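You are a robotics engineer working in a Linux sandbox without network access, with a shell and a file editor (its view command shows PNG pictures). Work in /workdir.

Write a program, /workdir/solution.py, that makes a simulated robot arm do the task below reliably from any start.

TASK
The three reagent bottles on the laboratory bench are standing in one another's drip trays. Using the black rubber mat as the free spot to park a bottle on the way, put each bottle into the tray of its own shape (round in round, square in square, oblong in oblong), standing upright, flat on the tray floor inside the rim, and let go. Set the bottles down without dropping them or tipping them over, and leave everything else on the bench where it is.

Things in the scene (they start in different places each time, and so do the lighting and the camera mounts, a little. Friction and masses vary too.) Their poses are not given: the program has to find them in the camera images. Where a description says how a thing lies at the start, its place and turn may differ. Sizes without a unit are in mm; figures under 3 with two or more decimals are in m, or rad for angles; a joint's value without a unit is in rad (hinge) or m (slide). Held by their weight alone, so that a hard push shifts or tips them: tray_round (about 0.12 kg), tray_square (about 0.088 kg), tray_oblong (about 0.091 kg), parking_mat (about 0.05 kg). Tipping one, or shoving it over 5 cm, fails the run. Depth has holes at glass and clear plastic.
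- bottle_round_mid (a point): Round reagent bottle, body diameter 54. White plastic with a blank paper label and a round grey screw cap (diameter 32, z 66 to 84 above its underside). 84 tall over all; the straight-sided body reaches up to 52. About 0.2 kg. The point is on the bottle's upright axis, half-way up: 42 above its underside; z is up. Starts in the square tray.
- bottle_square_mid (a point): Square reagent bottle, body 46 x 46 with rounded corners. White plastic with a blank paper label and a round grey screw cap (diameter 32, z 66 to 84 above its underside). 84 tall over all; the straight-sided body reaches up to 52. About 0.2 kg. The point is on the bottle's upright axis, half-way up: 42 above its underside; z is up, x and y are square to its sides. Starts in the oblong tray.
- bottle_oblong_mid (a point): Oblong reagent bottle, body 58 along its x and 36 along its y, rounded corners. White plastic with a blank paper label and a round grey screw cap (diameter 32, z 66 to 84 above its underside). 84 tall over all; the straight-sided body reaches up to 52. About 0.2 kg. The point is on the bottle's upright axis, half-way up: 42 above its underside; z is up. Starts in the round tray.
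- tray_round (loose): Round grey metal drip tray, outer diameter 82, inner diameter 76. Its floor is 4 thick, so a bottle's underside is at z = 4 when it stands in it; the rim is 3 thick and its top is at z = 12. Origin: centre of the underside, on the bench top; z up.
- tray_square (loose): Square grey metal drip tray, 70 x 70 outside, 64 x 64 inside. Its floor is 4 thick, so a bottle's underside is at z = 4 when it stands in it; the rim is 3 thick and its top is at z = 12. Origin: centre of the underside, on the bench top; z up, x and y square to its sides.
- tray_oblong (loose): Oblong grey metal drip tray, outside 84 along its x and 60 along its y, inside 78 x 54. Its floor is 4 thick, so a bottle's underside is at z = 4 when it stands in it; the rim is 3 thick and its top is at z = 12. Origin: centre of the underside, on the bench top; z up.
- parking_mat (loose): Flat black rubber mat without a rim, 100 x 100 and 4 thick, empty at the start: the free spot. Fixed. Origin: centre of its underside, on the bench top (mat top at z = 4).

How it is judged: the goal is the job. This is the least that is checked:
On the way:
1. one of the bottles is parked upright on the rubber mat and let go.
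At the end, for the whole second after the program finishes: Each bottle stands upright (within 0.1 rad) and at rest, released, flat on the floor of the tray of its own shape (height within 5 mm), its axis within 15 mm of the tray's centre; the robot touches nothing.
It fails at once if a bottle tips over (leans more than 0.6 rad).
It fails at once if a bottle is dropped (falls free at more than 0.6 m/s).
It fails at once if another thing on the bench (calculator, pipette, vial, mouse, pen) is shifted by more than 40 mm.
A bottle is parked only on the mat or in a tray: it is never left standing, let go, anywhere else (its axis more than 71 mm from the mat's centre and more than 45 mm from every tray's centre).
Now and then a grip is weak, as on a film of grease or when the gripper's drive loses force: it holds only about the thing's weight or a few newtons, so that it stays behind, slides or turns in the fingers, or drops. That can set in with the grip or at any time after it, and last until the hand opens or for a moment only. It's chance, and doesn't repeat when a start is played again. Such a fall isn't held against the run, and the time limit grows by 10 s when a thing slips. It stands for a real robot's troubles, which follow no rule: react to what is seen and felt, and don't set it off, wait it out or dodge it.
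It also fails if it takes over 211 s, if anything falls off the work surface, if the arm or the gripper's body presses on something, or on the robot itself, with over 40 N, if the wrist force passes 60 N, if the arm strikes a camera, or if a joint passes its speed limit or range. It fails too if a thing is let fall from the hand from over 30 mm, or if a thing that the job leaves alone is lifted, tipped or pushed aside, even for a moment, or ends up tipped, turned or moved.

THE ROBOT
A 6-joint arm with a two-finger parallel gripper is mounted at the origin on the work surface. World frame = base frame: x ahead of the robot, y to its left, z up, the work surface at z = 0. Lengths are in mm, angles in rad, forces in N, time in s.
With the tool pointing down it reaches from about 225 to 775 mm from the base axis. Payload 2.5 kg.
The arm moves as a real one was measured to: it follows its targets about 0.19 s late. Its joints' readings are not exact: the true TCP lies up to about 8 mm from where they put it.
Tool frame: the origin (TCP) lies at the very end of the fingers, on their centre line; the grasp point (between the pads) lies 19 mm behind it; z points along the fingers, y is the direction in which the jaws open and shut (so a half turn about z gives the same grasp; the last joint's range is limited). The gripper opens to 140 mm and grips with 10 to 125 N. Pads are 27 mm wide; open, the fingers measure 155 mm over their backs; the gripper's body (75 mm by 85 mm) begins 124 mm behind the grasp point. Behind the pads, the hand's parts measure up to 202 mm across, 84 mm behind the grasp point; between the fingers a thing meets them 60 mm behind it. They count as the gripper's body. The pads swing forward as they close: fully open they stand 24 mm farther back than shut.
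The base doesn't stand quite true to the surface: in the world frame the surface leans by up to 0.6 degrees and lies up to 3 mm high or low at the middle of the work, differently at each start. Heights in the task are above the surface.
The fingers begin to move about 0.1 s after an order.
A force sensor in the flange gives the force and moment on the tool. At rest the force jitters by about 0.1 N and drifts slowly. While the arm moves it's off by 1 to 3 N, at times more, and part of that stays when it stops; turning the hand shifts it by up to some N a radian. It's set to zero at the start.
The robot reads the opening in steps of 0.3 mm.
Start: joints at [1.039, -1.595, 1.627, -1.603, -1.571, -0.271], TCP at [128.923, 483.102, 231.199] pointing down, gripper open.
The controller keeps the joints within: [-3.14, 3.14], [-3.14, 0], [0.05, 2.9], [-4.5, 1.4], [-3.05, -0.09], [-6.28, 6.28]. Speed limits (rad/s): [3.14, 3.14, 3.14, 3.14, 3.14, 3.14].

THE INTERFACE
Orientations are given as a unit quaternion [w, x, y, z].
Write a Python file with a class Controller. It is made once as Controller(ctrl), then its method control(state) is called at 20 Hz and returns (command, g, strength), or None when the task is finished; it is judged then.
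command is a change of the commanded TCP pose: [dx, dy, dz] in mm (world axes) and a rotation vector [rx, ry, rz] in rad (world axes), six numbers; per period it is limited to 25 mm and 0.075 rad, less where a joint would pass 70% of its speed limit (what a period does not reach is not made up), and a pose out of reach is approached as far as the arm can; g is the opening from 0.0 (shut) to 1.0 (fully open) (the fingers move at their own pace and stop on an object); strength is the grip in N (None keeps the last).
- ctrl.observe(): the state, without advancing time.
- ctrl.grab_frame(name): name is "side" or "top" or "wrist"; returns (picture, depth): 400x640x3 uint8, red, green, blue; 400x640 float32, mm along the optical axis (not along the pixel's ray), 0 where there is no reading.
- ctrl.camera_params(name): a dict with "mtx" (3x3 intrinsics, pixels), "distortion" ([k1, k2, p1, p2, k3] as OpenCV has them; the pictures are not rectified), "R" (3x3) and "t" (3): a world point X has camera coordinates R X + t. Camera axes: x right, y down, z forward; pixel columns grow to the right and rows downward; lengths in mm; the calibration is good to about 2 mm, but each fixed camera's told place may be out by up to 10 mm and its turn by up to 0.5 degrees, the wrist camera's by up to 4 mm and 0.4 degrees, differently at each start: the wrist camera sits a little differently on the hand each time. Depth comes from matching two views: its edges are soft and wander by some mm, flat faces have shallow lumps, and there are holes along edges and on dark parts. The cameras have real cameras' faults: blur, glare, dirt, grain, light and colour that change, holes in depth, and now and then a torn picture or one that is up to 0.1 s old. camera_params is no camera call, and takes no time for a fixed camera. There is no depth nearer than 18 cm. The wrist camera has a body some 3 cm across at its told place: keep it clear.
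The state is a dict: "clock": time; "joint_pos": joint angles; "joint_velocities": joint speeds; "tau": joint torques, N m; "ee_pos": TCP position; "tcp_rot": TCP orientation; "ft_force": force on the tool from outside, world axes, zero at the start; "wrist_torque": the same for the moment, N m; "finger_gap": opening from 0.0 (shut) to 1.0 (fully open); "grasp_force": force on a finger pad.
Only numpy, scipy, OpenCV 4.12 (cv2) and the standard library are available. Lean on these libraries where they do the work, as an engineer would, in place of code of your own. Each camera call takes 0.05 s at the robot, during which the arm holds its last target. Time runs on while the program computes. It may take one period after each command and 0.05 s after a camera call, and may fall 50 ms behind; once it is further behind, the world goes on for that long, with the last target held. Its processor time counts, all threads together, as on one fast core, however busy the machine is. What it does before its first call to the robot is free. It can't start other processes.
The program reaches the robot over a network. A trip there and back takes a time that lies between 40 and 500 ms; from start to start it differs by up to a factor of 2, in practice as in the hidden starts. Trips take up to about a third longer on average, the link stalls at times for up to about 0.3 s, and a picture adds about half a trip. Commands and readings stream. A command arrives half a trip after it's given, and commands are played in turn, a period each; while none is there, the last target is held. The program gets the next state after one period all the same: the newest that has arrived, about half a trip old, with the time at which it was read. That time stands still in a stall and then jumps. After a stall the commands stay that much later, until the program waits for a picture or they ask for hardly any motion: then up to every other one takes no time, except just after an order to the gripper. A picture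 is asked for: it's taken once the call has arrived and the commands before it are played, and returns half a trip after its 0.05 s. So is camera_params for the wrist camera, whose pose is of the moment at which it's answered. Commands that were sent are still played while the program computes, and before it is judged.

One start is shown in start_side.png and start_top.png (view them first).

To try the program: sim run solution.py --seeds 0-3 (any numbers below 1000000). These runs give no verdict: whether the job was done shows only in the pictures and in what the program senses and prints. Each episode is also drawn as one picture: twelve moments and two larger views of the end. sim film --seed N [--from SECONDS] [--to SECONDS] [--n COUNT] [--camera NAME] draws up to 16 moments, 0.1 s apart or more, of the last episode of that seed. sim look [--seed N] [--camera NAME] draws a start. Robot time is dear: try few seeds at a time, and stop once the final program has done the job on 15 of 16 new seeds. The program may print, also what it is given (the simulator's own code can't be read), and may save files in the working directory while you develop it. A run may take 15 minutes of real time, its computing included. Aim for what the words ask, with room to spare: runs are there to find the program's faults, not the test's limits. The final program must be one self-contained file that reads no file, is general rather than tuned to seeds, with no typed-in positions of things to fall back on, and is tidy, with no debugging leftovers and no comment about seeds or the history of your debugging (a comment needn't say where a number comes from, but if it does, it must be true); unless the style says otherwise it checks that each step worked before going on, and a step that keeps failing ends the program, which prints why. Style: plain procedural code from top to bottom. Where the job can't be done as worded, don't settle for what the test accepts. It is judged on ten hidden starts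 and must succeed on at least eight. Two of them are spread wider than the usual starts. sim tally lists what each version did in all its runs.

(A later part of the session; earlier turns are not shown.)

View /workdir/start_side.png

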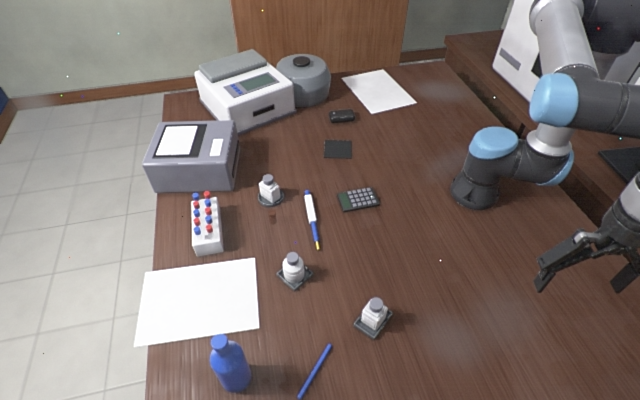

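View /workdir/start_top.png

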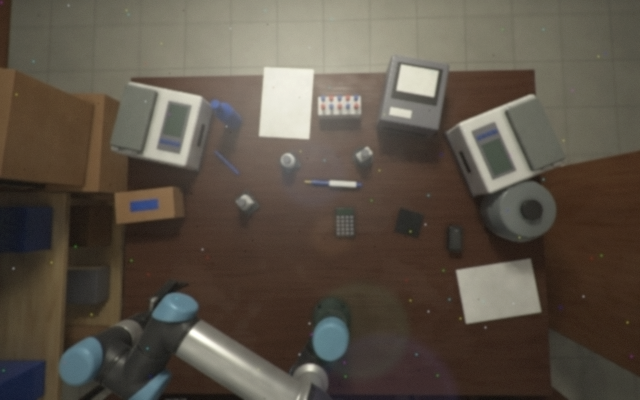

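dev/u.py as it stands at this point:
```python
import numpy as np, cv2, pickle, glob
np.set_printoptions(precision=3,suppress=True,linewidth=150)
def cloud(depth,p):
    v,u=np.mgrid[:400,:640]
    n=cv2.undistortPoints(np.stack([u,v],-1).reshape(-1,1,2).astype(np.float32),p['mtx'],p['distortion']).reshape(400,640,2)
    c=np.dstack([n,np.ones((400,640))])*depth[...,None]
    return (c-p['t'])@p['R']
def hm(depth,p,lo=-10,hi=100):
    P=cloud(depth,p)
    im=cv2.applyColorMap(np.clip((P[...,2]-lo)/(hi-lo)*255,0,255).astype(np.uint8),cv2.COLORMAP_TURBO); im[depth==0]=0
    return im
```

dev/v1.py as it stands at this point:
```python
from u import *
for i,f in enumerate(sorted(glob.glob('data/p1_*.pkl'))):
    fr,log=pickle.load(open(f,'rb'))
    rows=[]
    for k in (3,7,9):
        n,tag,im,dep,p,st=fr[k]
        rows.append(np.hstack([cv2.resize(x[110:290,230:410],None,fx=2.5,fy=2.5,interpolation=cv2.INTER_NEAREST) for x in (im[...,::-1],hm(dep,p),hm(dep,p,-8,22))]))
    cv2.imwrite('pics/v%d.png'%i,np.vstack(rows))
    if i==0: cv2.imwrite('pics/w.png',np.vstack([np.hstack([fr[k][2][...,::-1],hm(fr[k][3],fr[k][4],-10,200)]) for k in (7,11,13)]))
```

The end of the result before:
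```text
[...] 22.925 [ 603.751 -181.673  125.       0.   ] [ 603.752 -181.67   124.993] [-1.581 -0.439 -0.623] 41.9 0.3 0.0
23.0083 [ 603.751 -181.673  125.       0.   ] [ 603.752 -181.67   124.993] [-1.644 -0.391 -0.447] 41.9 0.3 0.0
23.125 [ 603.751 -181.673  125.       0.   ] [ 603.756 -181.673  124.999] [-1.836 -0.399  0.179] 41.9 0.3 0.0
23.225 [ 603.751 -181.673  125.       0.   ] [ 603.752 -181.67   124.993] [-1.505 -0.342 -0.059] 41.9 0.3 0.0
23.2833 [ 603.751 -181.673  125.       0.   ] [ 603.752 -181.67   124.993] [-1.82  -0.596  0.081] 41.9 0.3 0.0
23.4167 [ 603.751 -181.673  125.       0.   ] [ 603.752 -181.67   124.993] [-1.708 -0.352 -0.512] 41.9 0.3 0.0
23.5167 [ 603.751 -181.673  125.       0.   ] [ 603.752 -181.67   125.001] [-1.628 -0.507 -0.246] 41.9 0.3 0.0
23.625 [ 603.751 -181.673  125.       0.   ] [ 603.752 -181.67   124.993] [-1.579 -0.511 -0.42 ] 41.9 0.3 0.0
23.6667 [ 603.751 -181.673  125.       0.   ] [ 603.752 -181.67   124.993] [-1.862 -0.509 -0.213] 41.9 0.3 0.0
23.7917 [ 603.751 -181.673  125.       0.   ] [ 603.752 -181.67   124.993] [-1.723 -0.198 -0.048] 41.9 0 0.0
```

```bash
cd /workdir; cat > solution.py <<'E'
"""Sort three reagent bottles into the drip trays of their own shapes.

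The fixed cameras say roughly where things are; the wrist camera's depth measures
them. A bottle is taken by its cap, carried low over clear bench, measured again in
the hand, set down by feel and then inspected.

Lengths are in mm, angles in rad, forces in N. Functions that take robot time are
generators that yield one command per control period.
"""
from types import SimpleNamespace

import cv2
import numpy as np
from scipy import ndimage, sparse
from scipy.sparse.csgraph import dijkstra
from scipy.spatial.transform import Rotation

# Outlines are rounded rectangles: half length, half width, corner radius.
BODIES = {"round": (27, 27, 27), "square": (23, 23, 5), "oblong": (29, 18, 5)}
TRAYS = {"round": (41, 41, 41), "square": (35, 35, 0), "oblong": (42, 30, 0)}
SPOTS = {**TRAYS, "mat": (50, 50, 0)}
SYMMETRY = {"round": 0.0, "square": np.pi / 2, "oblong": np.pi, "mat": np.pi / 2}
BOTTLE_HEIGHT = 84.0
BOTTLE_RADIUS = 33.0        # encloses every body
CAP_DIAMETER = 32.0
FLOOR_HEIGHT = 4.0          # tray floors and the mat's top
RIM_HEIGHT = 12.0
GLASS_HEIGHT = 65.0         # assumed for things that give no depth

PERIOD = 0.05
FULL_OPENING = 140.0
CAP_OPENING = 62.0
GRIP_FORCE = 25.0
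GRIP_DEPTH = 16.0           # fingertips below the top of the cap
TOUCH_FORCE = 3.0
COLLISION_FORCE = 15.0
LOOK_HEIGHT = 125.0         # of the fingertips
CARRY_HEIGHT = 28.0         # of the bottle's underside
TRAVEL_SPEED = 260.0        # speeds are means over a move, per second
CARRY_SPEED = 110.0
APPROACH_SPEED = 55.0
TOUCH_SPEED = 2.5
TURN_SPEED = 0.85
ATTEMPTS = 5

CELL = 5.0                  # the map covers what the arm can reach ahead of it
GRID = np.stack(np.meshgrid(np.arange(0, 900, CELL), np.arange(-800, 800, CELL),
                            indexing="ij"), axis=-1)
REACH = (240.0, 765.0)
UP = np.array([0.0, 0.0, 1.0])


class JobFailed(Exception):
    """The job cannot go on."""


class StepFailed(Exception):
    """A step did not work, and may be tried again."""


# ---------------------------------------------------------------- geometry

def distance(a, b):
    """Horizontal distance between points or arrays of points."""
    return np.hypot(a[..., 0] - b[..., 0], a[..., 1] - b[..., 1])


def in_reach(xy):
    radius = np.hypot(xy[..., 0], xy[..., 1])
    return (radius > REACH[0]) & (radius < REACH[1])


def about_z(angle):
    return Rotation.from_rotvec(angle * UP)


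def pointing_down(yaw):
    return about_z(yaw) * Rotation.from_rotvec([np.pi, 0, 0])


def yaw_of(rotation):
    x_axis = rotation.apply([1, 0, 0])
    return np.arctan2(x_axis[1], x_axis[0])


def outline_distance(xy, outline, yaw):
    """Signed distance (negative inside) from an outline centred on the origin."""
    local = xy @ about_z(yaw).as_matrix()[:2, :2]
    x = np.abs(local[..., 0]) - outline[0] + outline[2]
    y = np.abs(local[..., 1]) - outline[1] + outline[2]
    outside = np.hypot(np.maximum(x, 0), np.maximum(y, 0))
    return outside + np.minimum(np.maximum(x, y), 0) - outline[2]


def turn_to_fit(shape, yaw, spot):
    """Smallest turn that lines a bottle up with the spot it is going to."""
    period = SYMMETRY[shape]
    if spot.shape != shape or period == 0:
        return 0.0
    return (spot.yaw - yaw + period / 2) % period - period / 2


def fit_plane(points, tolerances):
    """Coefficients of z = a x + b y + c, keeping ever closer inliers."""
    design = np.c_[points[:, :2], np.ones(len(points))]
    plane = np.array([0.0, 0.0, np.median(points[:, 2])])
    for tolerance in tolerances:
        inliers = np.abs(design @ plane - points[:, 2]) < tolerance
        plane = np.linalg.lstsq(design[inliers], points[inliers, 2], rcond=None)[0]
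    return plane


def plane_z(plane, xy):
    return xy[..., :2] @ plane[:2] + plane[2]


def disk(radius):
    size = 2 * int(round(radius)) + 1
    return cv2.getStructuringElement(cv2.MORPH_ELLIPSE, (size, size))


def cells(xy):
    """Map index of the cells that hold these points."""
    index = np.rint((xy[..., :2] - GRID[0, 0]) / CELL).astype(int)
    index = np.clip(index, 0, np.array(GRID.shape[:2]) - 1)
    return index[..., 0], index[..., 1]


# ---------------------------------------------------------------- cameras

def open_camera(ctrl, name):
    """A camera's parameters, pixel rays and present pose."""
    params = ctrl.camera_params(name)
    pixels = np.stack(np.meshgrid(np.arange(640.0), np.arange(400.0)), axis=-1)
    rays = cv2.undistortPoints(pixels.reshape(-1, 1, 2), params["mtx"], params["distortion"])
    rays = np.dstack([rays.reshape(pixels.shape), np.ones(pixels.shape[:2])])
    return SimpleNamespace(name=name, params=params, rays=rays, axes=params["R"].T,
                           origin=-params["R"].T @ params["t"])


def take_view(ctrl, camera, origin, axes, hole_radius):
    """A picture with each pixel's world point and its height above the bench.

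    Pixels without depth get the point where their ray meets the bench.
    """
    picture, depth = ctrl.grab_frame(camera.name)
    depth = cv2.medianBlur(depth, 3)
    valid = depth > 0
    rays = camera.rays @ axes.T
    points = origin + rays * depth[..., None]
    low = valid & (np.abs(points[..., 2]) < 30) & (points[..., 0] > 0) & in_reach(points)
    if low.sum() < 5000:
        raise StepFailed(f"the {camera.name} camera does not see the bench")
    bench = fit_plane(points[low][::7], (10, 5, 3, 2, 2))
    normal = np.array([-bench[0], -bench[1], 1.0])
    blind = rays[~valid]
    points[~valid] = origin + blind * ((bench[2] - origin @ normal) / (blind @ normal))[:, None]
    hole = cv2.morphologyEx(np.uint8(~valid), cv2.MORPH_OPEN, disk(hole_radius)) > 0
    step = cv2.morphologyEx(depth, cv2.MORPH_GRADIENT, disk(1))
    return SimpleNamespace(camera=camera, picture=picture, points=points, bench=bench,
                           height=points @ normal - bench[2], valid=valid, hole=hole,
                           smooth=step < 0.02 * depth)


def fixed_view(ctrl, name):
    camera = open_camera(ctrl, name)
    return take_view(ctrl, camera, camera.origin, camera.axes, hole_radius=1)


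def wrist_view(robot):
    """A view from the resting hand, with the hand itself masked out."""
    tool = robot.rot.as_matrix()
    view = take_view(robot.ctrl, robot.camera, robot.pos + tool @ robot.mount_origin,
                     tool @ robot.mount_axes, hole_radius=4)
    x, y, z = np.moveaxis((view.points - robot.pos) @ tool, -1, 0)
    behind_pad = np.abs(y) - finger_gap(robot) / 2
    fingers = view.valid & (z < 3) & (np.abs(x) < 30) & (behind_pad > -1.5) & (behind_pad < 40)
    labels, _ = ndimage.label(cv2.dilate(np.uint8(fingers | view.hole), disk(4)))
    hand = (labels > 0) & np.isin(labels, np.union1d(labels[-1], labels[fingers]))
    view.valid &= ~hand
    view.hole &= ~hand
    return view


# ---------------------------------------------------------------- finding things

def bottle_candidates(view):
    """Places of the free-standing things of a bottle's size in a fixed view."""
    labels, _ = ndimage.label(view.valid & (view.height > 40))
    places = []
    for index in ndimage.value_indices(labels, ignore_value=0).values():
        points, height = view.points[index], view.height[index]
        top = np.percentile(height, 95)
        if len(points) < 40 or abs(top - BOTTLE_HEIGHT - FLOOR_HEIGHT) > 14:
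            continue
        xy = np.median(points[height > top - 10, :2], axis=0)
        spread = np.percentile(distance(points, xy), 90)
        if xy[0] > 0 and in_reach(xy) and 15 < spread < 45:
            places.append(xy)
    return places


def mat_candidates(views, heights):
    """Places of the flat patches that are much darker than the wood, best first."""
    score = np.zeros(GRID.shape[:2], np.float32)
    for view in views:
        params = view.camera.params
        world = np.dstack([GRID, plane_z(view.bench, GRID)]).reshape(-1, 3)
        pixels, _ = cv2.projectPoints(world, cv2.Rodrigues(params["R"])[0], params["t"],
                                      params["mtx"], params["distortion"])
        red = cv2.remap(view.picture[..., 0], np.float32(pixels).reshape(GRID.shape), None,
                        cv2.INTER_LINEAR, borderMode=cv2.BORDER_REPLICATE)
        dark = np.clip(1 - red / (cv2.medianBlur(red, 51) + 1.0), 0, 0.5)
        inner, ring = disk(45 / CELL), disk(90 / CELL) - np.pad(disk(70 / CELL), 4)
        score += cv2.filter2D(dark * (heights < 11), -1, inner / inner.sum())
        score -= cv2.filter2D(dark, -1, ring / ring.sum())
    peaks = (score == cv2.dilate(score, disk(70 / CELL))) & (score > 0.05) & in_reach(GRID)
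    return GRID[peaks][np.argsort(-score[peaks])][:ATTEMPTS]


def match_spot(view, xy, shape):
    """Best placing of a tray's rim or the mat's edge near xy, with a score up to 1."""
    height = view.height
    if shape == "mat":
        raised = view.hole | (view.valid & (height > 2) & (height < 7))
        lower = view.valid & (height <= 2)
    else:
        beside_tall = cv2.dilate(np.uint8(height > 18), disk(2)) > 0
        raised = view.valid & (height > 7.5) & ~beside_tall
        lower = view.valid & (height <= 7.5)
    search, half = 35, int(np.hypot(*SPOTS[shape][:2])) + 9
    edges = np.arange(-half - search, half + search + 2) - 0.5
    raised, lower = (
        cv2.GaussianBlur(np.histogram2d(*(view.points[mask][:, :2] - xy).T, [edges, edges])[0],
                         None, 1.0)
        for mask in (raised, lower))
    evidence = np.float32((raised - lower) / (raised + lower + 0.05))
    offsets = np.moveaxis(np.mgrid[-half:half + 1, -half:half + 1], 0, -1).astype(float)
    matches = []
    for yaw in np.arange(0, SYMMETRY[shape] + 0.01, 0.03):
        outside = outline_distance(offsets, SPOTS[shape], yaw)
        if shape == "mat":
            high, low = np.abs(outside + 5) < 4, np.abs(outside - 5) < 4
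        else:
            from_rim = np.abs(outside + 1.5)
            high, low = from_rim < 1.5, np.abs(from_rim - 5) < 2
        template = np.float32(high / high.sum() - low / low.sum()) / 2
        _, score, _, place = cv2.minMaxLoc(cv2.matchTemplate(evidence, template, cv2.TM_CCORR))
        centre = xy + place[::-1] - search
        matches.append(SimpleNamespace(shape=shape, xy=centre, yaw=yaw, score=score,
                                       bench_z=plane_z(view.bench, centre)))
    return max(matches, key=lambda match: match.score)


def find_cap(view, xy, lowest):
    """Centre and normal of the cap top nearest to xy that is higher than `lowest`."""
    labels, _ = ndimage.label(view.valid & view.smooth & (view.height > lowest))
    caps = []
    for index in ndimage.value_indices(labels, ignore_value=0).values():
        points = view.points[index]
        points = points[points[:, 2] > np.percentile(points[:, 2], 98) - 14]
        if len(points) < 400:
            continue
        middle = points[distance(points, points.mean(axis=0)) < 11]
        if len(middle) < 100:
            continue
        plane = fit_plane(middle, (10, 2, 1))
        face = points[np.abs(points[:, 2] - plane_z(plane, points)) < 2]
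        if len(face) < 400:
            continue
        centre = face.mean(axis=0)
        if 11 < np.percentile(np.linalg.norm(face - centre, axis=1), 95) < 19:
            normal = np.array([-plane[0], -plane[1], 1.0])
            caps.append((centre, normal / np.linalg.norm(normal)))
    caps = [cap for cap in caps if distance(cap[0], xy) < 80]
    if not caps:
        raise StepFailed("no standing bottle is to be seen where one should be")
    return min(caps, key=lambda cap: distance(cap[0], xy))


def measure_bottle(view, xy, shape=None, lowest=68.0):
    """Pose of the bottle near xy. Its shape is worked out unless it is given."""
    top, axis = find_cap(view, xy, lowest)
    lean = Rotation.align_vectors(axis, UP)[0]
    if lean.magnitude() < 0.05:
        lean = Rotation.identity()
    base = top - BOTTLE_HEIGHT * lean.apply(UP)
    local = (view.points[view.valid] - base) @ lean.as_matrix()
    body = local[(np.abs(local[:, 2] - 52) < 6) & (np.hypot(*local[:, :2].T) < 38), :2]
    if len(body) < 100:
        raise StepFailed("the bottle's body is not to be seen")
    if shape is None:
        sides = np.sort(cv2.minAreaRect(np.float32(body))[1])[::-1]
        shape = min(BODIES, key=lambda name: np.linalg.norm(sides / 2 - BODIES[name][:2]))
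    yaws = np.arange(0, SYMMETRY[shape] + 0.01, 0.02)
    overhang = [np.mean(np.clip(outline_distance(body, BODIES[shape], yaw) + 3, 0, 6) ** 2)
                for yaw in yaws]
    return SimpleNamespace(shape=shape, top=top, base=base, lean=lean,
                           yaw=yaws[np.argmin(overhang)], bench_z=plane_z(view.bench, base))


def measure_held_bottle(robot, shape):
    check_hold(robot)
    view = wrist_view(robot)
    check_hold(robot)
    bottle = measure_bottle(view, robot.pos, shape, robot.pos[2] - plane_z(view.bench, robot.pos))
    if distance(bottle.top, robot.pos) > 15:
        raise StepFailed("the bottle is not between the fingers")
    return bottle


# ---------------------------------------------------------------- map and routes

def height_map(view):
    """Greatest height seen in each map cell; NaN where nothing was seen."""
    heights = np.full(GRID.shape[:2], np.nan)
    seen = view.valid & view.smooth & (view.height < 225)       # the arm itself is higher
    np.fmax.at(heights, cells(view.points[seen]), view.height[seen])
    return heights


def clutter_map(top_view, wrist_views, spots):
    """Heights of all that is to be left alone; wrist views overrule the top view."""
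    heights = np.nan_to_num(height_map(top_view))
    for view in [top_view, *wrist_views]:
        np.maximum.at(heights, cells(view.points[view.hole]), GLASS_HEIGHT)
    close = np.fmin.reduce([height_map(view) for view in wrist_views])
    heights = np.where(np.isnan(close), heights, close)
    for spot in spots:
        heights[outline_distance(GRID - spot.xy, SPOTS[spot.shape], spot.yaw) < 8] = 0
    return heights


def cheapest_path(cost, start, goal):
    """Cell centres along the cheapest way across the map."""
    node = np.arange(cost.size).reshape(cost.shape)
    steps = [(0, 1), (1, 0), (1, 1), (1, -1), (1, 2), (2, 1), (1, -2), (2, -1)]
    inner = node[2:-2, 2:-2].ravel()
    tails = np.tile(inner, len(steps))
    heads = np.concatenate([inner + i * cost.shape[1] + j for i, j in steps])
    lengths = np.repeat(np.linalg.norm(steps, axis=1), len(inner))
    weights = lengths * (cost.ravel()[tails] + cost.ravel()[heads])
    graph = sparse.csr_matrix((weights, (tails, heads)), shape=(cost.size, cost.size))
    _, onward = dijkstra(graph, directed=False, indices=node[cells(goal)],
                         return_predecessors=True)
    path = [node[cells(start)]]
    while onward[path[-1]] >= 0:
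        path.append(onward[path[-1]])
    return GRID.reshape(-1, 2)[path]


def plan_carry(scene, shape, start, goal):
    """A route over bare bench where there is one, and the height that clears it."""
    heights = scene.clutter.copy()
    for tray in scene.trays.values():
        if min(distance(tray.xy, start), distance(tray.xy, goal)) > 30:
            heights[outline_distance(GRID - tray.xy, TRAYS[tray.shape], tray.yaw) < 0] = RIM_HEIGHT
    for other, xy in scene.bottles.items():
        if other != shape:
            heights[distance(GRID, xy) < BOTTLE_RADIUS] = FLOOR_HEIGHT + BOTTLE_HEIGHT
    for_bottle = cv2.dilate(heights, disk((BOTTLE_RADIUS + 12) / CELL)) + 12
    for_knuckles = cv2.dilate(heights, disk(95 / CELL)) - 110
    needed = np.maximum(np.maximum(for_bottle, for_knuckles), CARRY_HEIGHT)
    room = CELL * ndimage.distance_transform_edt(heights < 8) - BOTTLE_RADIUS
    cost = 1 + 10 * np.clip(1 - room / 35, 0, 1) ** 2 + 1000 * ~in_reach(GRID)
    cost += cv2.dilate(needed, disk(1)) - CARRY_HEIGHT
    route = np.vstack([start[:2], cheapest_path(cost, start, goal)[1:-1], goal[:2]])
    padded = np.pad(route, ((12, 12), (0, 0)), mode="reflect", reflect_type="odd")
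    route = ndimage.gaussian_filter1d(padded, 2.0, axis=0)[12:-12]
    return route, needed[cells(route)].max()


def choose_grip_yaw(robot, scene, start, goal, turn):
    """A hand yaw that keeps the knuckles off tall things and the camera facing outward."""
    room = CELL * ndimage.distance_transform_edt(scene.clutter < 105)
    yaws = yaw_of(robot.rot) + np.linspace(-np.pi, np.pi, 49)
    cost = np.abs(yaws - yaw_of(robot.rot))
    for xy, angles in ((start, yaws), (goal, yaws + turn)):
        cost += 30 * np.maximum(np.abs(angles - np.arctan2(xy[1], xy[0])) - 1.6, 0)
        jaw_axis = np.c_[-np.sin(angles), np.cos(angles)]
        for side in (-65, 65):
            cost += 0.2 * np.maximum(60 - room[cells(xy[:2] + side * jaw_axis)], 0)
    return yaws[np.argmin(cost)]


# ---------------------------------------------------------------- motion

def finger_gap(robot):
    return robot.state["finger_gap"] * FULL_OPENING


def measured_pose(state):
    return np.array(state["ee_pos"]), Rotation.from_quat(state["tcp_rot"], scalar_first=True)


def command(robot, pos, rot):
    """The command that takes the target pose to pos and rot in one period."""
    change = np.r_[pos - robot.pos, (rot * robot.rot.inv()).as_rotvec()]
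    robot.pos, robot.rot = pos, rot
    return change, robot.opening / FULL_OPENING, GRIP_FORCE


def hold_still(robot, seconds):
    """Wait, and return the mean force felt meanwhile."""
    forces = []
    for _ in range(round(seconds / PERIOD)):
        yield command(robot, robot.pos, robot.rot)
        forces.append(robot.state["ft_force"])
    return np.mean(forces, axis=0)


def check_hold(robot):
    """Note where the bottle was last felt, and fail if it has left the fingers."""
    if robot.holding:
        if finger_gap(robot) < CAP_DIAMETER - 5:
            robot.holding = False
            raise StepFailed("the bottle slipped out of the fingers")
        robot.last_held = np.array(robot.state["ee_pos"][:2])


def guarded_step(robot, pos, rot, resting_force):
    """One period of motion that backs off from a collision and notices a lost bottle."""
    before = measured_pose(robot.state)[0]
    yield command(robot, pos, rot)
    if np.linalg.norm(robot.state["ft_force"] - resting_force) > COLLISION_FORCE:
        for back in np.linspace(robot.pos, before, 2 + int(np.linalg.norm(robot.pos - before) / 15))[1:]:
            yield command(robot, back, robot.rot)
        yield from hold_still(robot, 1.0)
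        raise StepFailed("the hand ran into something")
    check_hold(robot)


def follow(robot, waypoints, rot, speed):
    """Move smoothly through the waypoints while turning to rot, and come to rest."""
    path = np.vstack([robot.pos, waypoints])
    along = np.r_[0, np.cumsum(np.linalg.norm(np.diff(path, axis=0), axis=1))]
    first_rot, resting_force = robot.rot, np.array(robot.state["ft_force"])
    turn = (rot * first_rot.inv()).as_rotvec()
    seconds = max(along[-1] / speed, np.linalg.norm(turn) / TURN_SPEED,
                  np.sqrt(along[-1] / 200), 0.2)
    for phase in np.linspace(0, np.pi, int(seconds / PERIOD) + 2)[1:]:
        share = (1 - np.cos(phase)) / 2
        pos = np.array([np.interp(share * along[-1], along, axis) for axis in path.T])
        yield from guarded_step(robot, pos, Rotation.from_rotvec(share * turn) * first_rot,
                                resting_force)
    for waited in range(round(3.0 / PERIOD)):
        yield from guarded_step(robot, robot.pos, robot.rot, resting_force)
        pos, now = measured_pose(robot.state)
        if (waited >= 4 and np.linalg.norm(pos - robot.pos) < 0.5
                and (now * rot.inv()).magnitude() < 0.005):
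            return
    robot.pos, robot.rot = measured_pose(robot.state)
    raise StepFailed("the arm did not reach its target")


def move_fingers(robot, opening):
    """Open or close gently."""
    gap = finger_gap(robot)
    for robot.opening in np.linspace(gap, opening, int(abs(opening - gap) / 3) + 2)[1:]:
        yield command(robot, robot.pos, robot.rot)


def await_gap(robot, gap, complaint):
    """Wait until the fingers rest at this gap."""
    steady = 0
    for _ in range(round(2.5 / PERIOD)):
        yield command(robot, robot.pos, robot.rot)
        steady = steady + 1 if abs(finger_gap(robot) - gap) < 3 else 0
        if steady >= 4:
            return
    raise StepFailed(complaint)


def look_at(robot, scene, xy, yaw=None):
    """Take the empty hand over xy, above everything on the way, and view the bench."""
    if yaw is None:
        outward = np.arctan2(xy[1], xy[0])
        yaw = np.clip(yaw_of(robot.rot), outward - 1.0, outward + 1.0)
    line = np.linspace(robot.pos[:2], xy[:2], 40)
    tallest = cv2.dilate(scene.clutter, disk(90 / CELL))[cells(line)]
    safe = np.maximum(tallest + 5, LOOK_HEIGHT)
    if robot.pos[2] < safe.max() - 10:
        yield from follow(robot, np.r_[robot.pos[:2], safe.max()], robot.rot, CARRY_SPEED)
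    robot.opening = FULL_OPENING
    yield from follow(robot, [np.r_[xy[:2], safe.max()], np.r_[xy[:2], safe[-1]]],
                      pointing_down(yaw), TRAVEL_SPEED)
    if finger_gap(robot) < FULL_OPENING - 3:
        yield from await_gap(robot, FULL_OPENING, "the hand does not open")
    return wrist_view(robot)


# ---------------------------------------------------------------- survey

def mount_wrist_camera(robot):
    """Note the wrist camera's told pose in the tool frame."""
    robot.camera = open_camera(robot.ctrl, "wrist")
    tool = robot.rot.as_matrix()
    robot.mount_origin = tool.T @ (robot.camera.origin - robot.pos)
    robot.mount_axes = tool.T @ robot.camera.axes


def calibrate_wrist_camera(robot, scene, xy):
    """Correct the camera's place on the hand: a cap must not move when the hand turns."""
    caps, tools = [], []
    for yaw in np.arctan2(xy[1], xy[0]) + np.array([0.7, -0.7]):
        view = yield from look_at(robot, scene, xy, yaw)
        caps.append(measure_bottle(view, xy).top[:2])
        tools.append(robot.rot.as_matrix()[:2, :2])
    error = np.linalg.solve(tools[0] - tools[1], caps[0] - caps[1])
    if np.linalg.norm(error) > 12:
        raise StepFailed("two views of one bottle disagree")
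    robot.mount_origin[:2] -= error


def find_bottles(robot, scene, candidates):
    """Identify each bottle and the tray under it. Returns the views taken."""
    views = []
    for xy in candidates:
        if any(distance(xy, known) < 60 for known in scene.bottles.values()):
            continue
        view = yield from look_at(robot, scene, xy)
        views.append(view)
        try:
            bottle = measure_bottle(view, xy)
        except StepFailed:
            continue
        tray = max((match_spot(view, bottle.base[:2], shape) for shape in TRAYS),
                   key=lambda match: match.score)
        if tray.score > 0.25:
            scene.bottles[bottle.shape] = bottle.base[:2]
            scene.trays[tray.shape] = tray
        if len(scene.bottles) == len(scene.trays) == 3:
            return views
    raise StepFailed(f"found only bottles {list(scene.bottles)} and trays {list(scene.trays)}")


def find_mat(robot, scene, candidates):
    """Confirm which dark patch is the mat. Returns the view of it."""
    for xy in candidates:
        view = yield from look_at(robot, scene, xy)
        scene.mat = match_spot(view, xy, "mat")
        if scene.mat.score > 0.6:
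            return view
    raise StepFailed("the mat was not found")


def survey(robot):
    """Find the bottles, the trays and the mat, and map everything else."""
    yield from follow(robot, [np.r_[robot.pos[:2], robot.home[0][2]], robot.home[0]],
                      robot.home[1], TRAVEL_SPEED)
    top, side = fixed_view(robot.ctrl, "top"), fixed_view(robot.ctrl, "side")
    scene = SimpleNamespace(bottles={}, trays={}, mat=None, clutter=np.nan_to_num(height_map(top)))
    from_top = sorted(bottle_candidates(top), key=lambda xy: distance(xy, robot.pos))
    candidates = from_top + bottle_candidates(side)
    if not candidates:
        raise StepFailed("the fixed cameras show no bottle")
    yield from calibrate_wrist_camera(robot, scene, candidates[0])
    views = yield from find_bottles(robot, scene, candidates)
    views.append((yield from find_mat(robot, scene, mat_candidates([top, side], scene.clutter))))
    shifts = [exact - rough for exact in scene.bottles.values() for rough in from_top
              if distance(exact, rough) < 45]
    if shifts:
        top.points[..., :2] += np.mean(shifts, axis=0)
    scene.clutter = clutter_map(top, views, [scene.mat, *scene.trays.values()])
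    return scene


# ---------------------------------------------------------------- moving a bottle

def remeasure_spot(view, spot):
    """Bring a tray's or the mat's pose up to date."""
    match = match_spot(view, spot.xy, spot.shape)
    if match.score < 0.25:
        raise StepFailed(f"the {spot.shape} spot is not where it was")
    vars(spot).update(vars(match))


def locate_bottle(robot, scene, shape):
    """Measure a bottle from straight above."""
    for _ in range(3):
        view = yield from look_at(robot, scene, scene.bottles[shape])
        bottle = measure_bottle(view, scene.bottles[shape], shape)
        if any(distance(bottle.top, xy) < 25 for other, xy in scene.bottles.items() if other != shape):
            break
        scene.bottles[shape] = bottle.top[:2]
        if distance(bottle.top, robot.pos) < 20:
            return bottle
    raise StepFailed("the bottle is not where it should be")


def grip(robot, bottle, yaw):
    """Come down along the bottle's axis and close on its cap."""
    axis, rot = bottle.lean.apply(UP), bottle.lean * pointing_down(yaw)
    robot.opening = CAP_OPENING
    yield from follow(robot, bottle.top + 20 * axis, rot, CARRY_SPEED)
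    yield from follow(robot, bottle.top - GRIP_DEPTH * axis, rot, APPROACH_SPEED)
    yield from move_fingers(robot, CAP_DIAMETER - 6)
    robot.opening = 0.0
    yield from await_gap(robot, CAP_DIAMETER, "the fingers did not close on the cap")
    robot.holding = True


def pose_for(robot, held, base, turn):
    """Tool pose that has the held bottle upright, turned by `turn`, its underside at base."""
    change = about_z(turn) * held.lean.inv()
    return base + change.apply(robot.pos - held.base), change * robot.rot


def carry(robot, bottle, spot, route, height):
    """Lift the gripped bottle and take it along the route."""
    rise = max(bottle.bench_z + height - bottle.base[2], 10) + 30 * bottle.lean.magnitude()
    yield from follow(robot, robot.pos + rise * UP, robot.rot, APPROACH_SPEED)
    held = measure_held_bottle(robot, bottle.shape)
    bases = np.c_[route, np.linspace(bottle.bench_z, spot.bench_z, len(route)) + height]
    path, rot = pose_for(robot, held, bases, turn_to_fit(held.shape, held.yaw, spot))
    yield from follow(robot, path, rot, CARRY_SPEED)


def touch_down(robot, travel):
    """Lower the held bottle slowly until something carries its weight."""
    hanging = yield from hold_still(robot, 0.25)
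    lowest = robot.pos[2] - travel
    while robot.pos[2] > lowest:
        yield command(robot, robot.pos - TOUCH_SPEED * PERIOD * UP, robot.rot)
        check_hold(robot)
        if robot.state["ft_force"][2] - hanging[2] > TOUCH_FORCE:
            yield command(robot, np.r_[robot.pos[:2], robot.state["ee_pos"][2]], robot.rot)
            return
    raise StepFailed("the bottle met no floor")


def set_down(robot, shape, spot):
    """Line the held bottle up above the spot and stand it on the floor there."""
    held = measure_held_bottle(robot, shape)
    floor = np.r_[spot.xy, spot.bench_z + FLOOR_HEIGHT]
    pos, rot = pose_for(robot, held, floor, turn_to_fit(shape, held.yaw, spot))
    # Stop level with a standing bottle's top: had the bottle just fallen out, the shut
    # fingers would press on its cap any lower down.
    pause = max(floor[2] + BOTTLE_HEIGHT - pos[2], 3)
    yield from follow(robot, pos + pause * UP, rot, APPROACH_SPEED)
    yield from follow(robot, pos + 2.5 * UP, rot, APPROACH_SPEED / 3)
    yield from touch_down(robot, 9)


def let_go(robot):
    robot.holding = False
    yield from move_fingers(robot, CAP_OPENING)
    yield from await_gap(robot, CAP_OPENING, "the hand does not open")


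def stands_on(bottle, spot):
    """Whether a bottle stands flat and well centred on a spot."""
    return (bottle.lean.magnitude() == 0
            and abs(bottle.base[2] - bottle.bench_z - FLOOR_HEIGHT) < 2.5
            and distance(bottle.base, spot.xy) < (20 if spot.shape == "mat" else 7))


def transfer(robot, scene, shape, spot):
    """One try at taking a bottle, from wherever the last try left it, to a spot."""
    if robot.holding:
        held = measure_held_bottle(robot, shape)
    else:
        if finger_gap(robot) < CAP_OPENING - 3:
            yield from let_go(robot)
        if robot.last_held is not None:
            scene.bottles[shape], robot.last_held = robot.last_held, None
        held = yield from locate_bottle(robot, scene, shape)
        if distance(held.base, spot.xy) < 90:
            remeasure_spot(wrist_view(robot), spot)
            if stands_on(held, spot):
                return
    bottle = held
    route, height = plan_carry(scene, shape, bottle.base, spot.xy)
    if not robot.holding:
        turn = turn_to_fit(shape, bottle.yaw, spot)
        yield from grip(robot, bottle, choose_grip_yaw(robot, scene, bottle.base, spot.xy, turn))
    yield from carry(robot, bottle, spot, route, height)
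    yield from set_down(robot, shape, spot)
    yield from let_go(robot)
    view = yield from look_at(robot, scene, spot.xy, yaw_of(robot.rot))
    bottle = measure_bottle(view, spot.xy, shape)
    scene.bottles[shape], robot.last_held = bottle.top[:2], None
    remeasure_spot(view, spot)
    if not stands_on(bottle, spot):
        raise StepFailed("the bottle does not stand flat in the middle")


def check_tray(robot, scene, tray):
    """Measure a tray afresh now that it should be empty."""
    view = yield from look_at(robot, scene, tray.xy)
    remeasure_spot(view, tray)
    if np.sum(view.valid & (view.height > 20) & (distance(view.points, tray.xy) < 25)) > 200:
        raise StepFailed("the tray is not empty")


# ---------------------------------------------------------------- the job

def attempt(label, step, *args):
    """Run a step until it works; one that keeps failing ends the job."""
    for _ in range(ATTEMPTS):
        try:
            return (yield from step(*args))
        except StepFailed as failure:
            reason = str(failure)
            print(f"{label}: {reason}")
    raise JobFailed(f"{label} failed {ATTEMPTS} times: {reason}")


def sort_bottles(robot):
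    mount_wrist_camera(robot)
    scene = yield from attempt("surveying the bench", survey, robot)

    # Park the bottle nearest the mat; each move then frees the tray for the next one.
    stands_in = {shape: min(scene.trays, key=lambda name: distance(scene.trays[name].xy, xy))
                 for shape, xy in scene.bottles.items()}
    parked = min(scene.bottles, key=lambda shape: distance(scene.bottles[shape], scene.mat.xy))
    yield from attempt(f"parking the {parked} bottle", transfer, robot, scene, parked, scene.mat)
    shape = parked
    for _ in scene.bottles:
        shape = stands_in[shape]
        tray = scene.trays[shape]
        yield from attempt(f"checking the {shape} tray", check_tray, robot, scene, tray)
        yield from attempt(f"placing the {shape} bottle", transfer, robot, scene, shape, tray)
        print(f"The {shape} bottle stands in its tray, "
              f"{distance(scene.bottles[shape], tray.xy):.1f} mm from the centre.")


class Controller:
    def __init__(self, ctrl):
        state = ctrl.observe()
        pos, rot = measured_pose(state)
        self.robot = SimpleNamespace(ctrl=ctrl, state=state, pos=pos, rot=rot, home=(pos, rot),
                                     opening=FULL_OPENING, holding=False, last_held=None)
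        self.job = sort_bottles(self.robot)

    def control(self, state):
        self.robot.state = state
        try:
            return next(self.job, None)
        except JobFailed as failure:
            print(f"Stopped: {failure}")
            return None
E
cat > dev/t1.py <<'E'
import sys,time; sys.path.insert(0,'.')
from u import *
import solution as S
from types import SimpleNamespace as NS
out=[]
for i,f in enumerate(sorted(glob.glob('data/p1_*.pkl'))):
    fr,log=pickle.load(open(f,'rb')); print(f)
    def ctl(k): return NS(grab_frame=lambda n:(fr[k][2],fr[k][3]),camera_params=lambda n:fr[k][4])
    t=time.time(); top,side=S.fixed_view(ctl(0),'top'),S.fixed_view(ctl(1),'side')
    bc=S.bottle_candidates(top); print(bc,S.bottle_candidates(side)); H=np.nan_to_num(S.height_map(top))
    mc=S.mat_candidates([top,side],H); print('mat',mc.tolist(),time.time()-t)
    r=NS(ctrl=ctl(2),state=fr[2][5]); r.pos,r.rot=S.measured_pose(r.state); S.mount_wrist_camera(r)
    V=[];sc=NS(bottles={},trays={})
    for k in range(3,11):
        r.ctrl=ctl(k); r.state=fr[k][5]; r.pos,r.rot=S.measured_pose(r.state)
        t=time.time(); v=S.wrist_view(r); t1=time.time(); b=S.measure_bottle(v,r.pos); t2=time.time(); V.append(v)
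        M=[S.match_spot(v,b.base[:2],s) for s in S.TRAYS]; m=max(M,key=lambda m:m.score)
        print(b.shape,b.base,'%.2f yaw %.2f'%(b.base[2]-b.bench_z,b.yaw),S.find_cap(v,r.pos,68)[1],'|',m.shape,m.xy,'%.2f'%m.yaw,np.array([x.score for x in M]),np.diff([t,t1,t2,time.time()]))
        sc.bottles[b.shape]=b.base[:2]; sc.trays[m.shape]=m
        if k==7: print(S.match_spot(v,mc[0],'mat'))
    top.points[...,:2]+=np.mean([e-q for e in sc.bottles.values() for q in bc if S.distance(e,q)<45],0)
    sc.clutter=S.clutter_map(top,V,sc.trays.values())
    im=cv2.applyColorMap(np.uint8(np.clip(np.sqrt(np.maximum(sc.clutter,0)/225)*255,0,255)),cv2.COLORMAP_TURBO); im[sc.clutter<8]//=4
    for s in sc.bottles:
        t=time.time(); ro,h=S.plan_carry(sc,s,sc.bottles[s],sc.trays[s].xy if s!='round' else mc[0]); print(h,time.time()-t); im[S.cells(ro)]=255
    out.append(cv2.resize(im[::-1,::-1],None,fx=3,fy=3,interpolation=cv2.INTER_NEAREST))
    L,n=S.ndimage.label(sc.clutter>10)
    print([(S.GRID[L==j].mean(0).round().tolist(),round(sc.clutter[L==j].max())) for j in range(1,n+1) if (L==j).sum()>6])
cv2.imwrite('pics/w.png',np.vstack(out))
E
python3 dev/t1.py
```

View /workdir/pics/w.png

```text
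data/p1_10843.pkl
[array([640.952, 183.941]), array([566.846, 284.098]), array([ 507.775, -189.772])] [array([ 505.359, -188.882]), array([631.807, 185.666]), array([557.081, 286.707])]
mat [[685.0, -25.0], [255.0, -710.0], [105.0, 650.0], [255.0, 235.0], [535.0, -250.0]] 0.18397927284240723
oblong [564.08  275.309   5.277] 3.82 yaw 1.34 [0.02  0.002 1.   ] | round [564.08  273.309] 0.00 [0.528 0.153 0.178] [0.022 0.019 0.257]
oblong [563.838 275.458   5.373] 3.91 yaw 1.34 [0.025 0.001 1.   ] | round [563.838 273.458] 0.00 [0.527 0.151 0.17 ] [0.024 0.017 0.25 ]
oblong [560.689 277.086   5.284] 3.88 yaw 1.34 [ 0.002 -0.009  1.   ] | round [559.689 278.086] 0.00 [0.422 0.154 0.146] [0.022 0.018 0.254]
oblong [562.576 279.578   5.243] 3.82 yaw 1.36 [-0.007  0.012  1.   ] | round [564.576 281.578] 0.00 [0.55  0.159 0.2  ] [0.031 0.018 0.252]
square [635.983 175.055   4.459] 3.78 yaw 0.88 [ 0.009 -0.003  1.   ] | oblong [632.983 175.055] 2.43 [0.11  0.29  0.517] [0.026 0.018 0.261]
namespace(shape='mat', xy=array([682., -32.]), yaw=np.float64(1.1099999999999999), score=0.9029143452644348, bench_z=np.float64(-0.9718615672766475))
square [635.693 175.29    4.438] 3.75 yaw 0.88 [ 0.007 -0.01   1.   ] | oblong [632.693 175.29 ] 2.43 [0.111 0.301 0.537] [0.03  0.015 0.255]
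round [ 503.357 -200.371    3.036] 3.73 yaw 0.00 [-0.002 -0.007  1.   ] | square [ 501.357 -201.371] 0.33 [0.159 0.512 0.31 ] [0.028 0.01  0.245]
round [ 503.513 -200.595    3.007] 3.70 yaw 0.00 [-0.003  0.003  1.   ] | square [ 501.513 -201.595] 0.33 [0.129 0.508 0.315] [0.033 0.011 0.248]
100.0 0.04937744140625
100.0 0.048122406005859375
28.0 0.04757833480834961
[([569.0, -675.0], 170), ([33.0, -1.0], 225), ([0.0, 218.0], 65), ([0.0, 275.0], 65), ([0.0, 490.0], 65), ([16.0, 788.0], 65), ([19.0, 537.0], 65), ([60.0, 795.0], 65), ([60.0, 543.0], 65), ([82.0, 722.0], 65), ([99.0, 624.0], 65), ([119.0, 597.0], 65), ([126.0, 680.0], 65), ([134.0, 575.0], 65), ([153.0, 652.0], 65), ([160.0, 795.0], 65), ([252.0, 795.0], 65), ([286.0, -475.0], 34), ([390.0, 9.0], 65), ([457.0, 696.0], 84), ([491.0, -36.0], 19), ([756.0, 647.0], 225), ([604.0, 98.0], 65), ([813.0, -322.0], 136), ([796.0, 382.0], 202), ([834.0, -52.0], 99), ([891.0, 486.0], 65), ([895.0, -692.0], 65), ([895.0, -602.0], 65), ([895.0, -135.0], 65), ([895.0, -10.0], 65), ([895.0, 82.0], 65), ([895.0, 165.0], 65), ([895.0, 268.0], 65)]
data/p1_11774.pkl
[array([ 532.34 , -267.146]), array([505.218, -95.803]), array([356.761, 268.128])] [array([ 541.165, -274.417]), array([ 512.285, -104.947]), array([367.418, 254.8  ])]
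mat [[650.0, 215.0], [250.0, -720.0], [90.0, 650.0], [415.0, 260.0], [440.0, 15.0]] 0.16674208641052246
square [367.517 254.063   3.598] 3.52 yaw 0.10 [0.02 0.01 1.  ] | oblong [366.517 252.063] 0.06 [0.107 0.351 0.558] [0.024 0.015 0.247]
square [367.168 253.843   3.623] 3.53 yaw 0.10 [0.022 0.012 1.   ] | oblong [367.168 251.843] 0.06 [0.131 0.356 0.551] [0.023 0.015 0.255]
square [369.528 257.05    3.604] 3.55 yaw 0.12 [ 0.019 -0.01   1.   ] | oblong [367.528 258.05 ] 0.03 [0.153 0.263 0.488] [0.023 0.014 0.257]
square [372.485 255.231   3.595] 3.47 yaw 0.12 [0.006 0.003 1.   ] | oblong [372.485 257.231] 0.06 [0.1   0.294 0.549] [0.023 0.015 0.24 ]
round [ 515.334 -113.966    2.023] 3.48 yaw 0.00 [0.03  0.004 1.   ] | square [ 512.334 -116.966] 1.44 [0.097 0.538 0.294] [0.025 0.012 0.253]
namespace(shape='mat', xy=array([652., 206.]), yaw=np.float64(1.5), score=0.23640336096286774, bench_z=np.float64(-3.6283879619403168))
round [ 515.112 -113.887    1.998] 3.46 yaw 0.00 [0.018 0.012 1.   ] | square [ 512.112 -117.887] 1.44 [0.109 0.512 0.29 ] [0.025 0.012 0.247]
oblong [ 539.329 -282.913    1.538] 3.60 yaw 3.10 [ 0.021 -0.001  1.   ] | round [ 536.329 -281.913] 0.00 [0.537 0.15  0.16 ] [0.024 0.016 0.251]
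oblong [ 539.293 -282.743    1.541] 3.60 yaw 3.08 [ 0.027 -0.003  1.   ] | round [ 536.293 -281.743] 0.00 [0.549 0.153 0.156] [0.022 0.016 0.244]
100.0 0.0434567928314209
77.0 0.04561138153076172
100.0 0.04548907279968262
[([571.0, -671.0], 171), ([0.0, -740.0], 65), ([0.0, -552.0], 65), ([0.0, -452.0], 65), ([34.0, -3.0], 225), ([0.0, 192.0], 65), ([0.0, 275.0], 65), ([0.0, 350.0], 65), ([27.0, 524.0], 65), ([36.0, 783.0], 65), ([27.0, 681.0], 65), ([62.0, 717.0], 65), ([93.0, 660.0], 65), ([106.0, 602.0], 65), ([124.0, 660.0], 65), ([158.0, 795.0], 65), ([315.0, 795.0], 65), ([354.0, -457.0], 65), ([410.0, -10.0], 65), ([453.0, 700.0], 85), ([544.0, 128.0], 19), ([751.0, 651.0], 225), ([546.0, 636.0], 65), ([664.0, -3.0], 65), ([665.0, 188.0], 65), ([698.0, 208.0], 65), ([815.0, -322.0], 138), ([752.0, -800.0], 65), ([793.0, 386.0], 201), ([833.0, -45.0], 97), ([828.0, -800.0], 65), ([833.0, -647.0], 65), ([841.0, 373.0], 65), ([880.0, -800.0], 65), ([871.0, -741.0], 65), ([892.0, 460.0], 65), ([895.0, 65.0], 65), ([895.0, -758.0], 65), ([895.0, -660.0], 65), ([895.0, -40.0], 65), ([895.0, 262.0], 65), ([895.0, 542.0], 65)]
data/p1_22156.pkl
[array([ 605.76 , -180.955]), array([518.487, 208.938]), array([473.584, 394.872])] [array([ 609.429, -176.236]), array([523.196, 219.887]), array([474.925, 406.438])]
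mat [[375.0, -265.0], [435.0, 55.0], [0.0, 730.0], [115.0, 630.0], [50.0, 550.0]] 0.14681339263916016
oblong [472.32  389.843   1.886] 3.78 yaw 2.62 [-0.021 -0.004  1.   ] | round [473.32  388.843] 0.00 [0.443 0.156 0.165] [0.022 0.015 0.231]
oblong [472.439 390.073   1.772] 3.65 yaw 2.60 [-0.    -0.004  1.   ] | round [473.439 389.073] 0.00 [0.447 0.153 0.137] [0.022 0.016 0.222]
oblong [468.649 391.726   1.888] 3.76 yaw 2.56 [-0.007  0.003  1.   ] | round [467.649 393.726] 0.00 [0.532 0.141 0.159] [0.022 0.017 0.23 ]
oblong [470.257 395.301   1.86 ] 3.74 yaw 2.62 [ 0.002 -0.015  1.   ] | round [472.257 398.301] 0.00 [0.445 0.154 0.121] [0.022 0.015 0.23 ]
square [512.251 203.361   0.918] 3.66 yaw 1.02 [-0.01   0.005  1.   ] | oblong [510.251 203.361] 2.64 [0.124 0.271 0.515] [0.022 0.013 0.238]
namespace(shape='mat', xy=array([ 340., -300.]), yaw=np.float64(0.0), score=0.0, bench_z=np.float64(-3.2837052211206834))
square [512.613 203.332   0.943] 3.69 yaw 1.02 [0.009 0.    1.   ] | oblong [510.613 203.332] 2.64 [0.127 0.274 0.516] [0.023 0.014 0.246]
round [ 594.703 -192.459   -2.085] 3.62 yaw 0.00 [-0.004 -0.004  1.   ] | square [ 589.703 -192.459] 0.93 [0.091 0.505 0.273] [0.021 0.011 0.244]
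round [ 594.382 -192.51    -2.095] 3.62 yaw 0.00 [-0.024 -0.017  1.   ] | square [ 589.382 -192.51 ] 0.93 [0.09  0.505 0.282] [0.025 0.013 0.255]
100.0 0.049128055572509766
100.0 0.044877052307128906
77.0 0.04470062255859375
[([566.0, -672.0], 170), ([29.0, 42.0], 225), ([0.0, 508.0], 65), ([0.0, 620.0], 65), ([4.0, 744.0], 65), ([76.0, 784.0], 65), ([22.0, 507.0], 65), ([61.0, 715.0], 65), ([83.0, 652.0], 65), ([88.0, 538.0], 65), ([102.0, 599.0], 65), ([124.0, 673.0], 65), ([145.0, 650.0], 65), ([275.0, 795.0], 65), ([298.0, -493.0], 34), ([393.0, 44.0], 65), ([454.0, 700.0], 84), ([383.0, -253.0], 65), ([506.0, -55.0], 19), ([752.0, 649.0], 225), ([810.0, -320.0], 137), ([728.0, 27.0], 65), ([746.0, -468.0], 65), ([790.0, 390.0], 201), ([830.0, -45.0], 93), ([866.0, -796.0], 65), ([891.0, 492.0], 65), ([894.0, -112.0], 65), ([895.0, -692.0], 65), ([895.0, -640.0], 65), ([895.0, -578.0], 65), ([895.0, -185.0], 65), ([895.0, -40.0], 65), ([895.0, 70.0], 65), ([895.0, 212.0], 65), ([895.0, 382.0], 65)]
```

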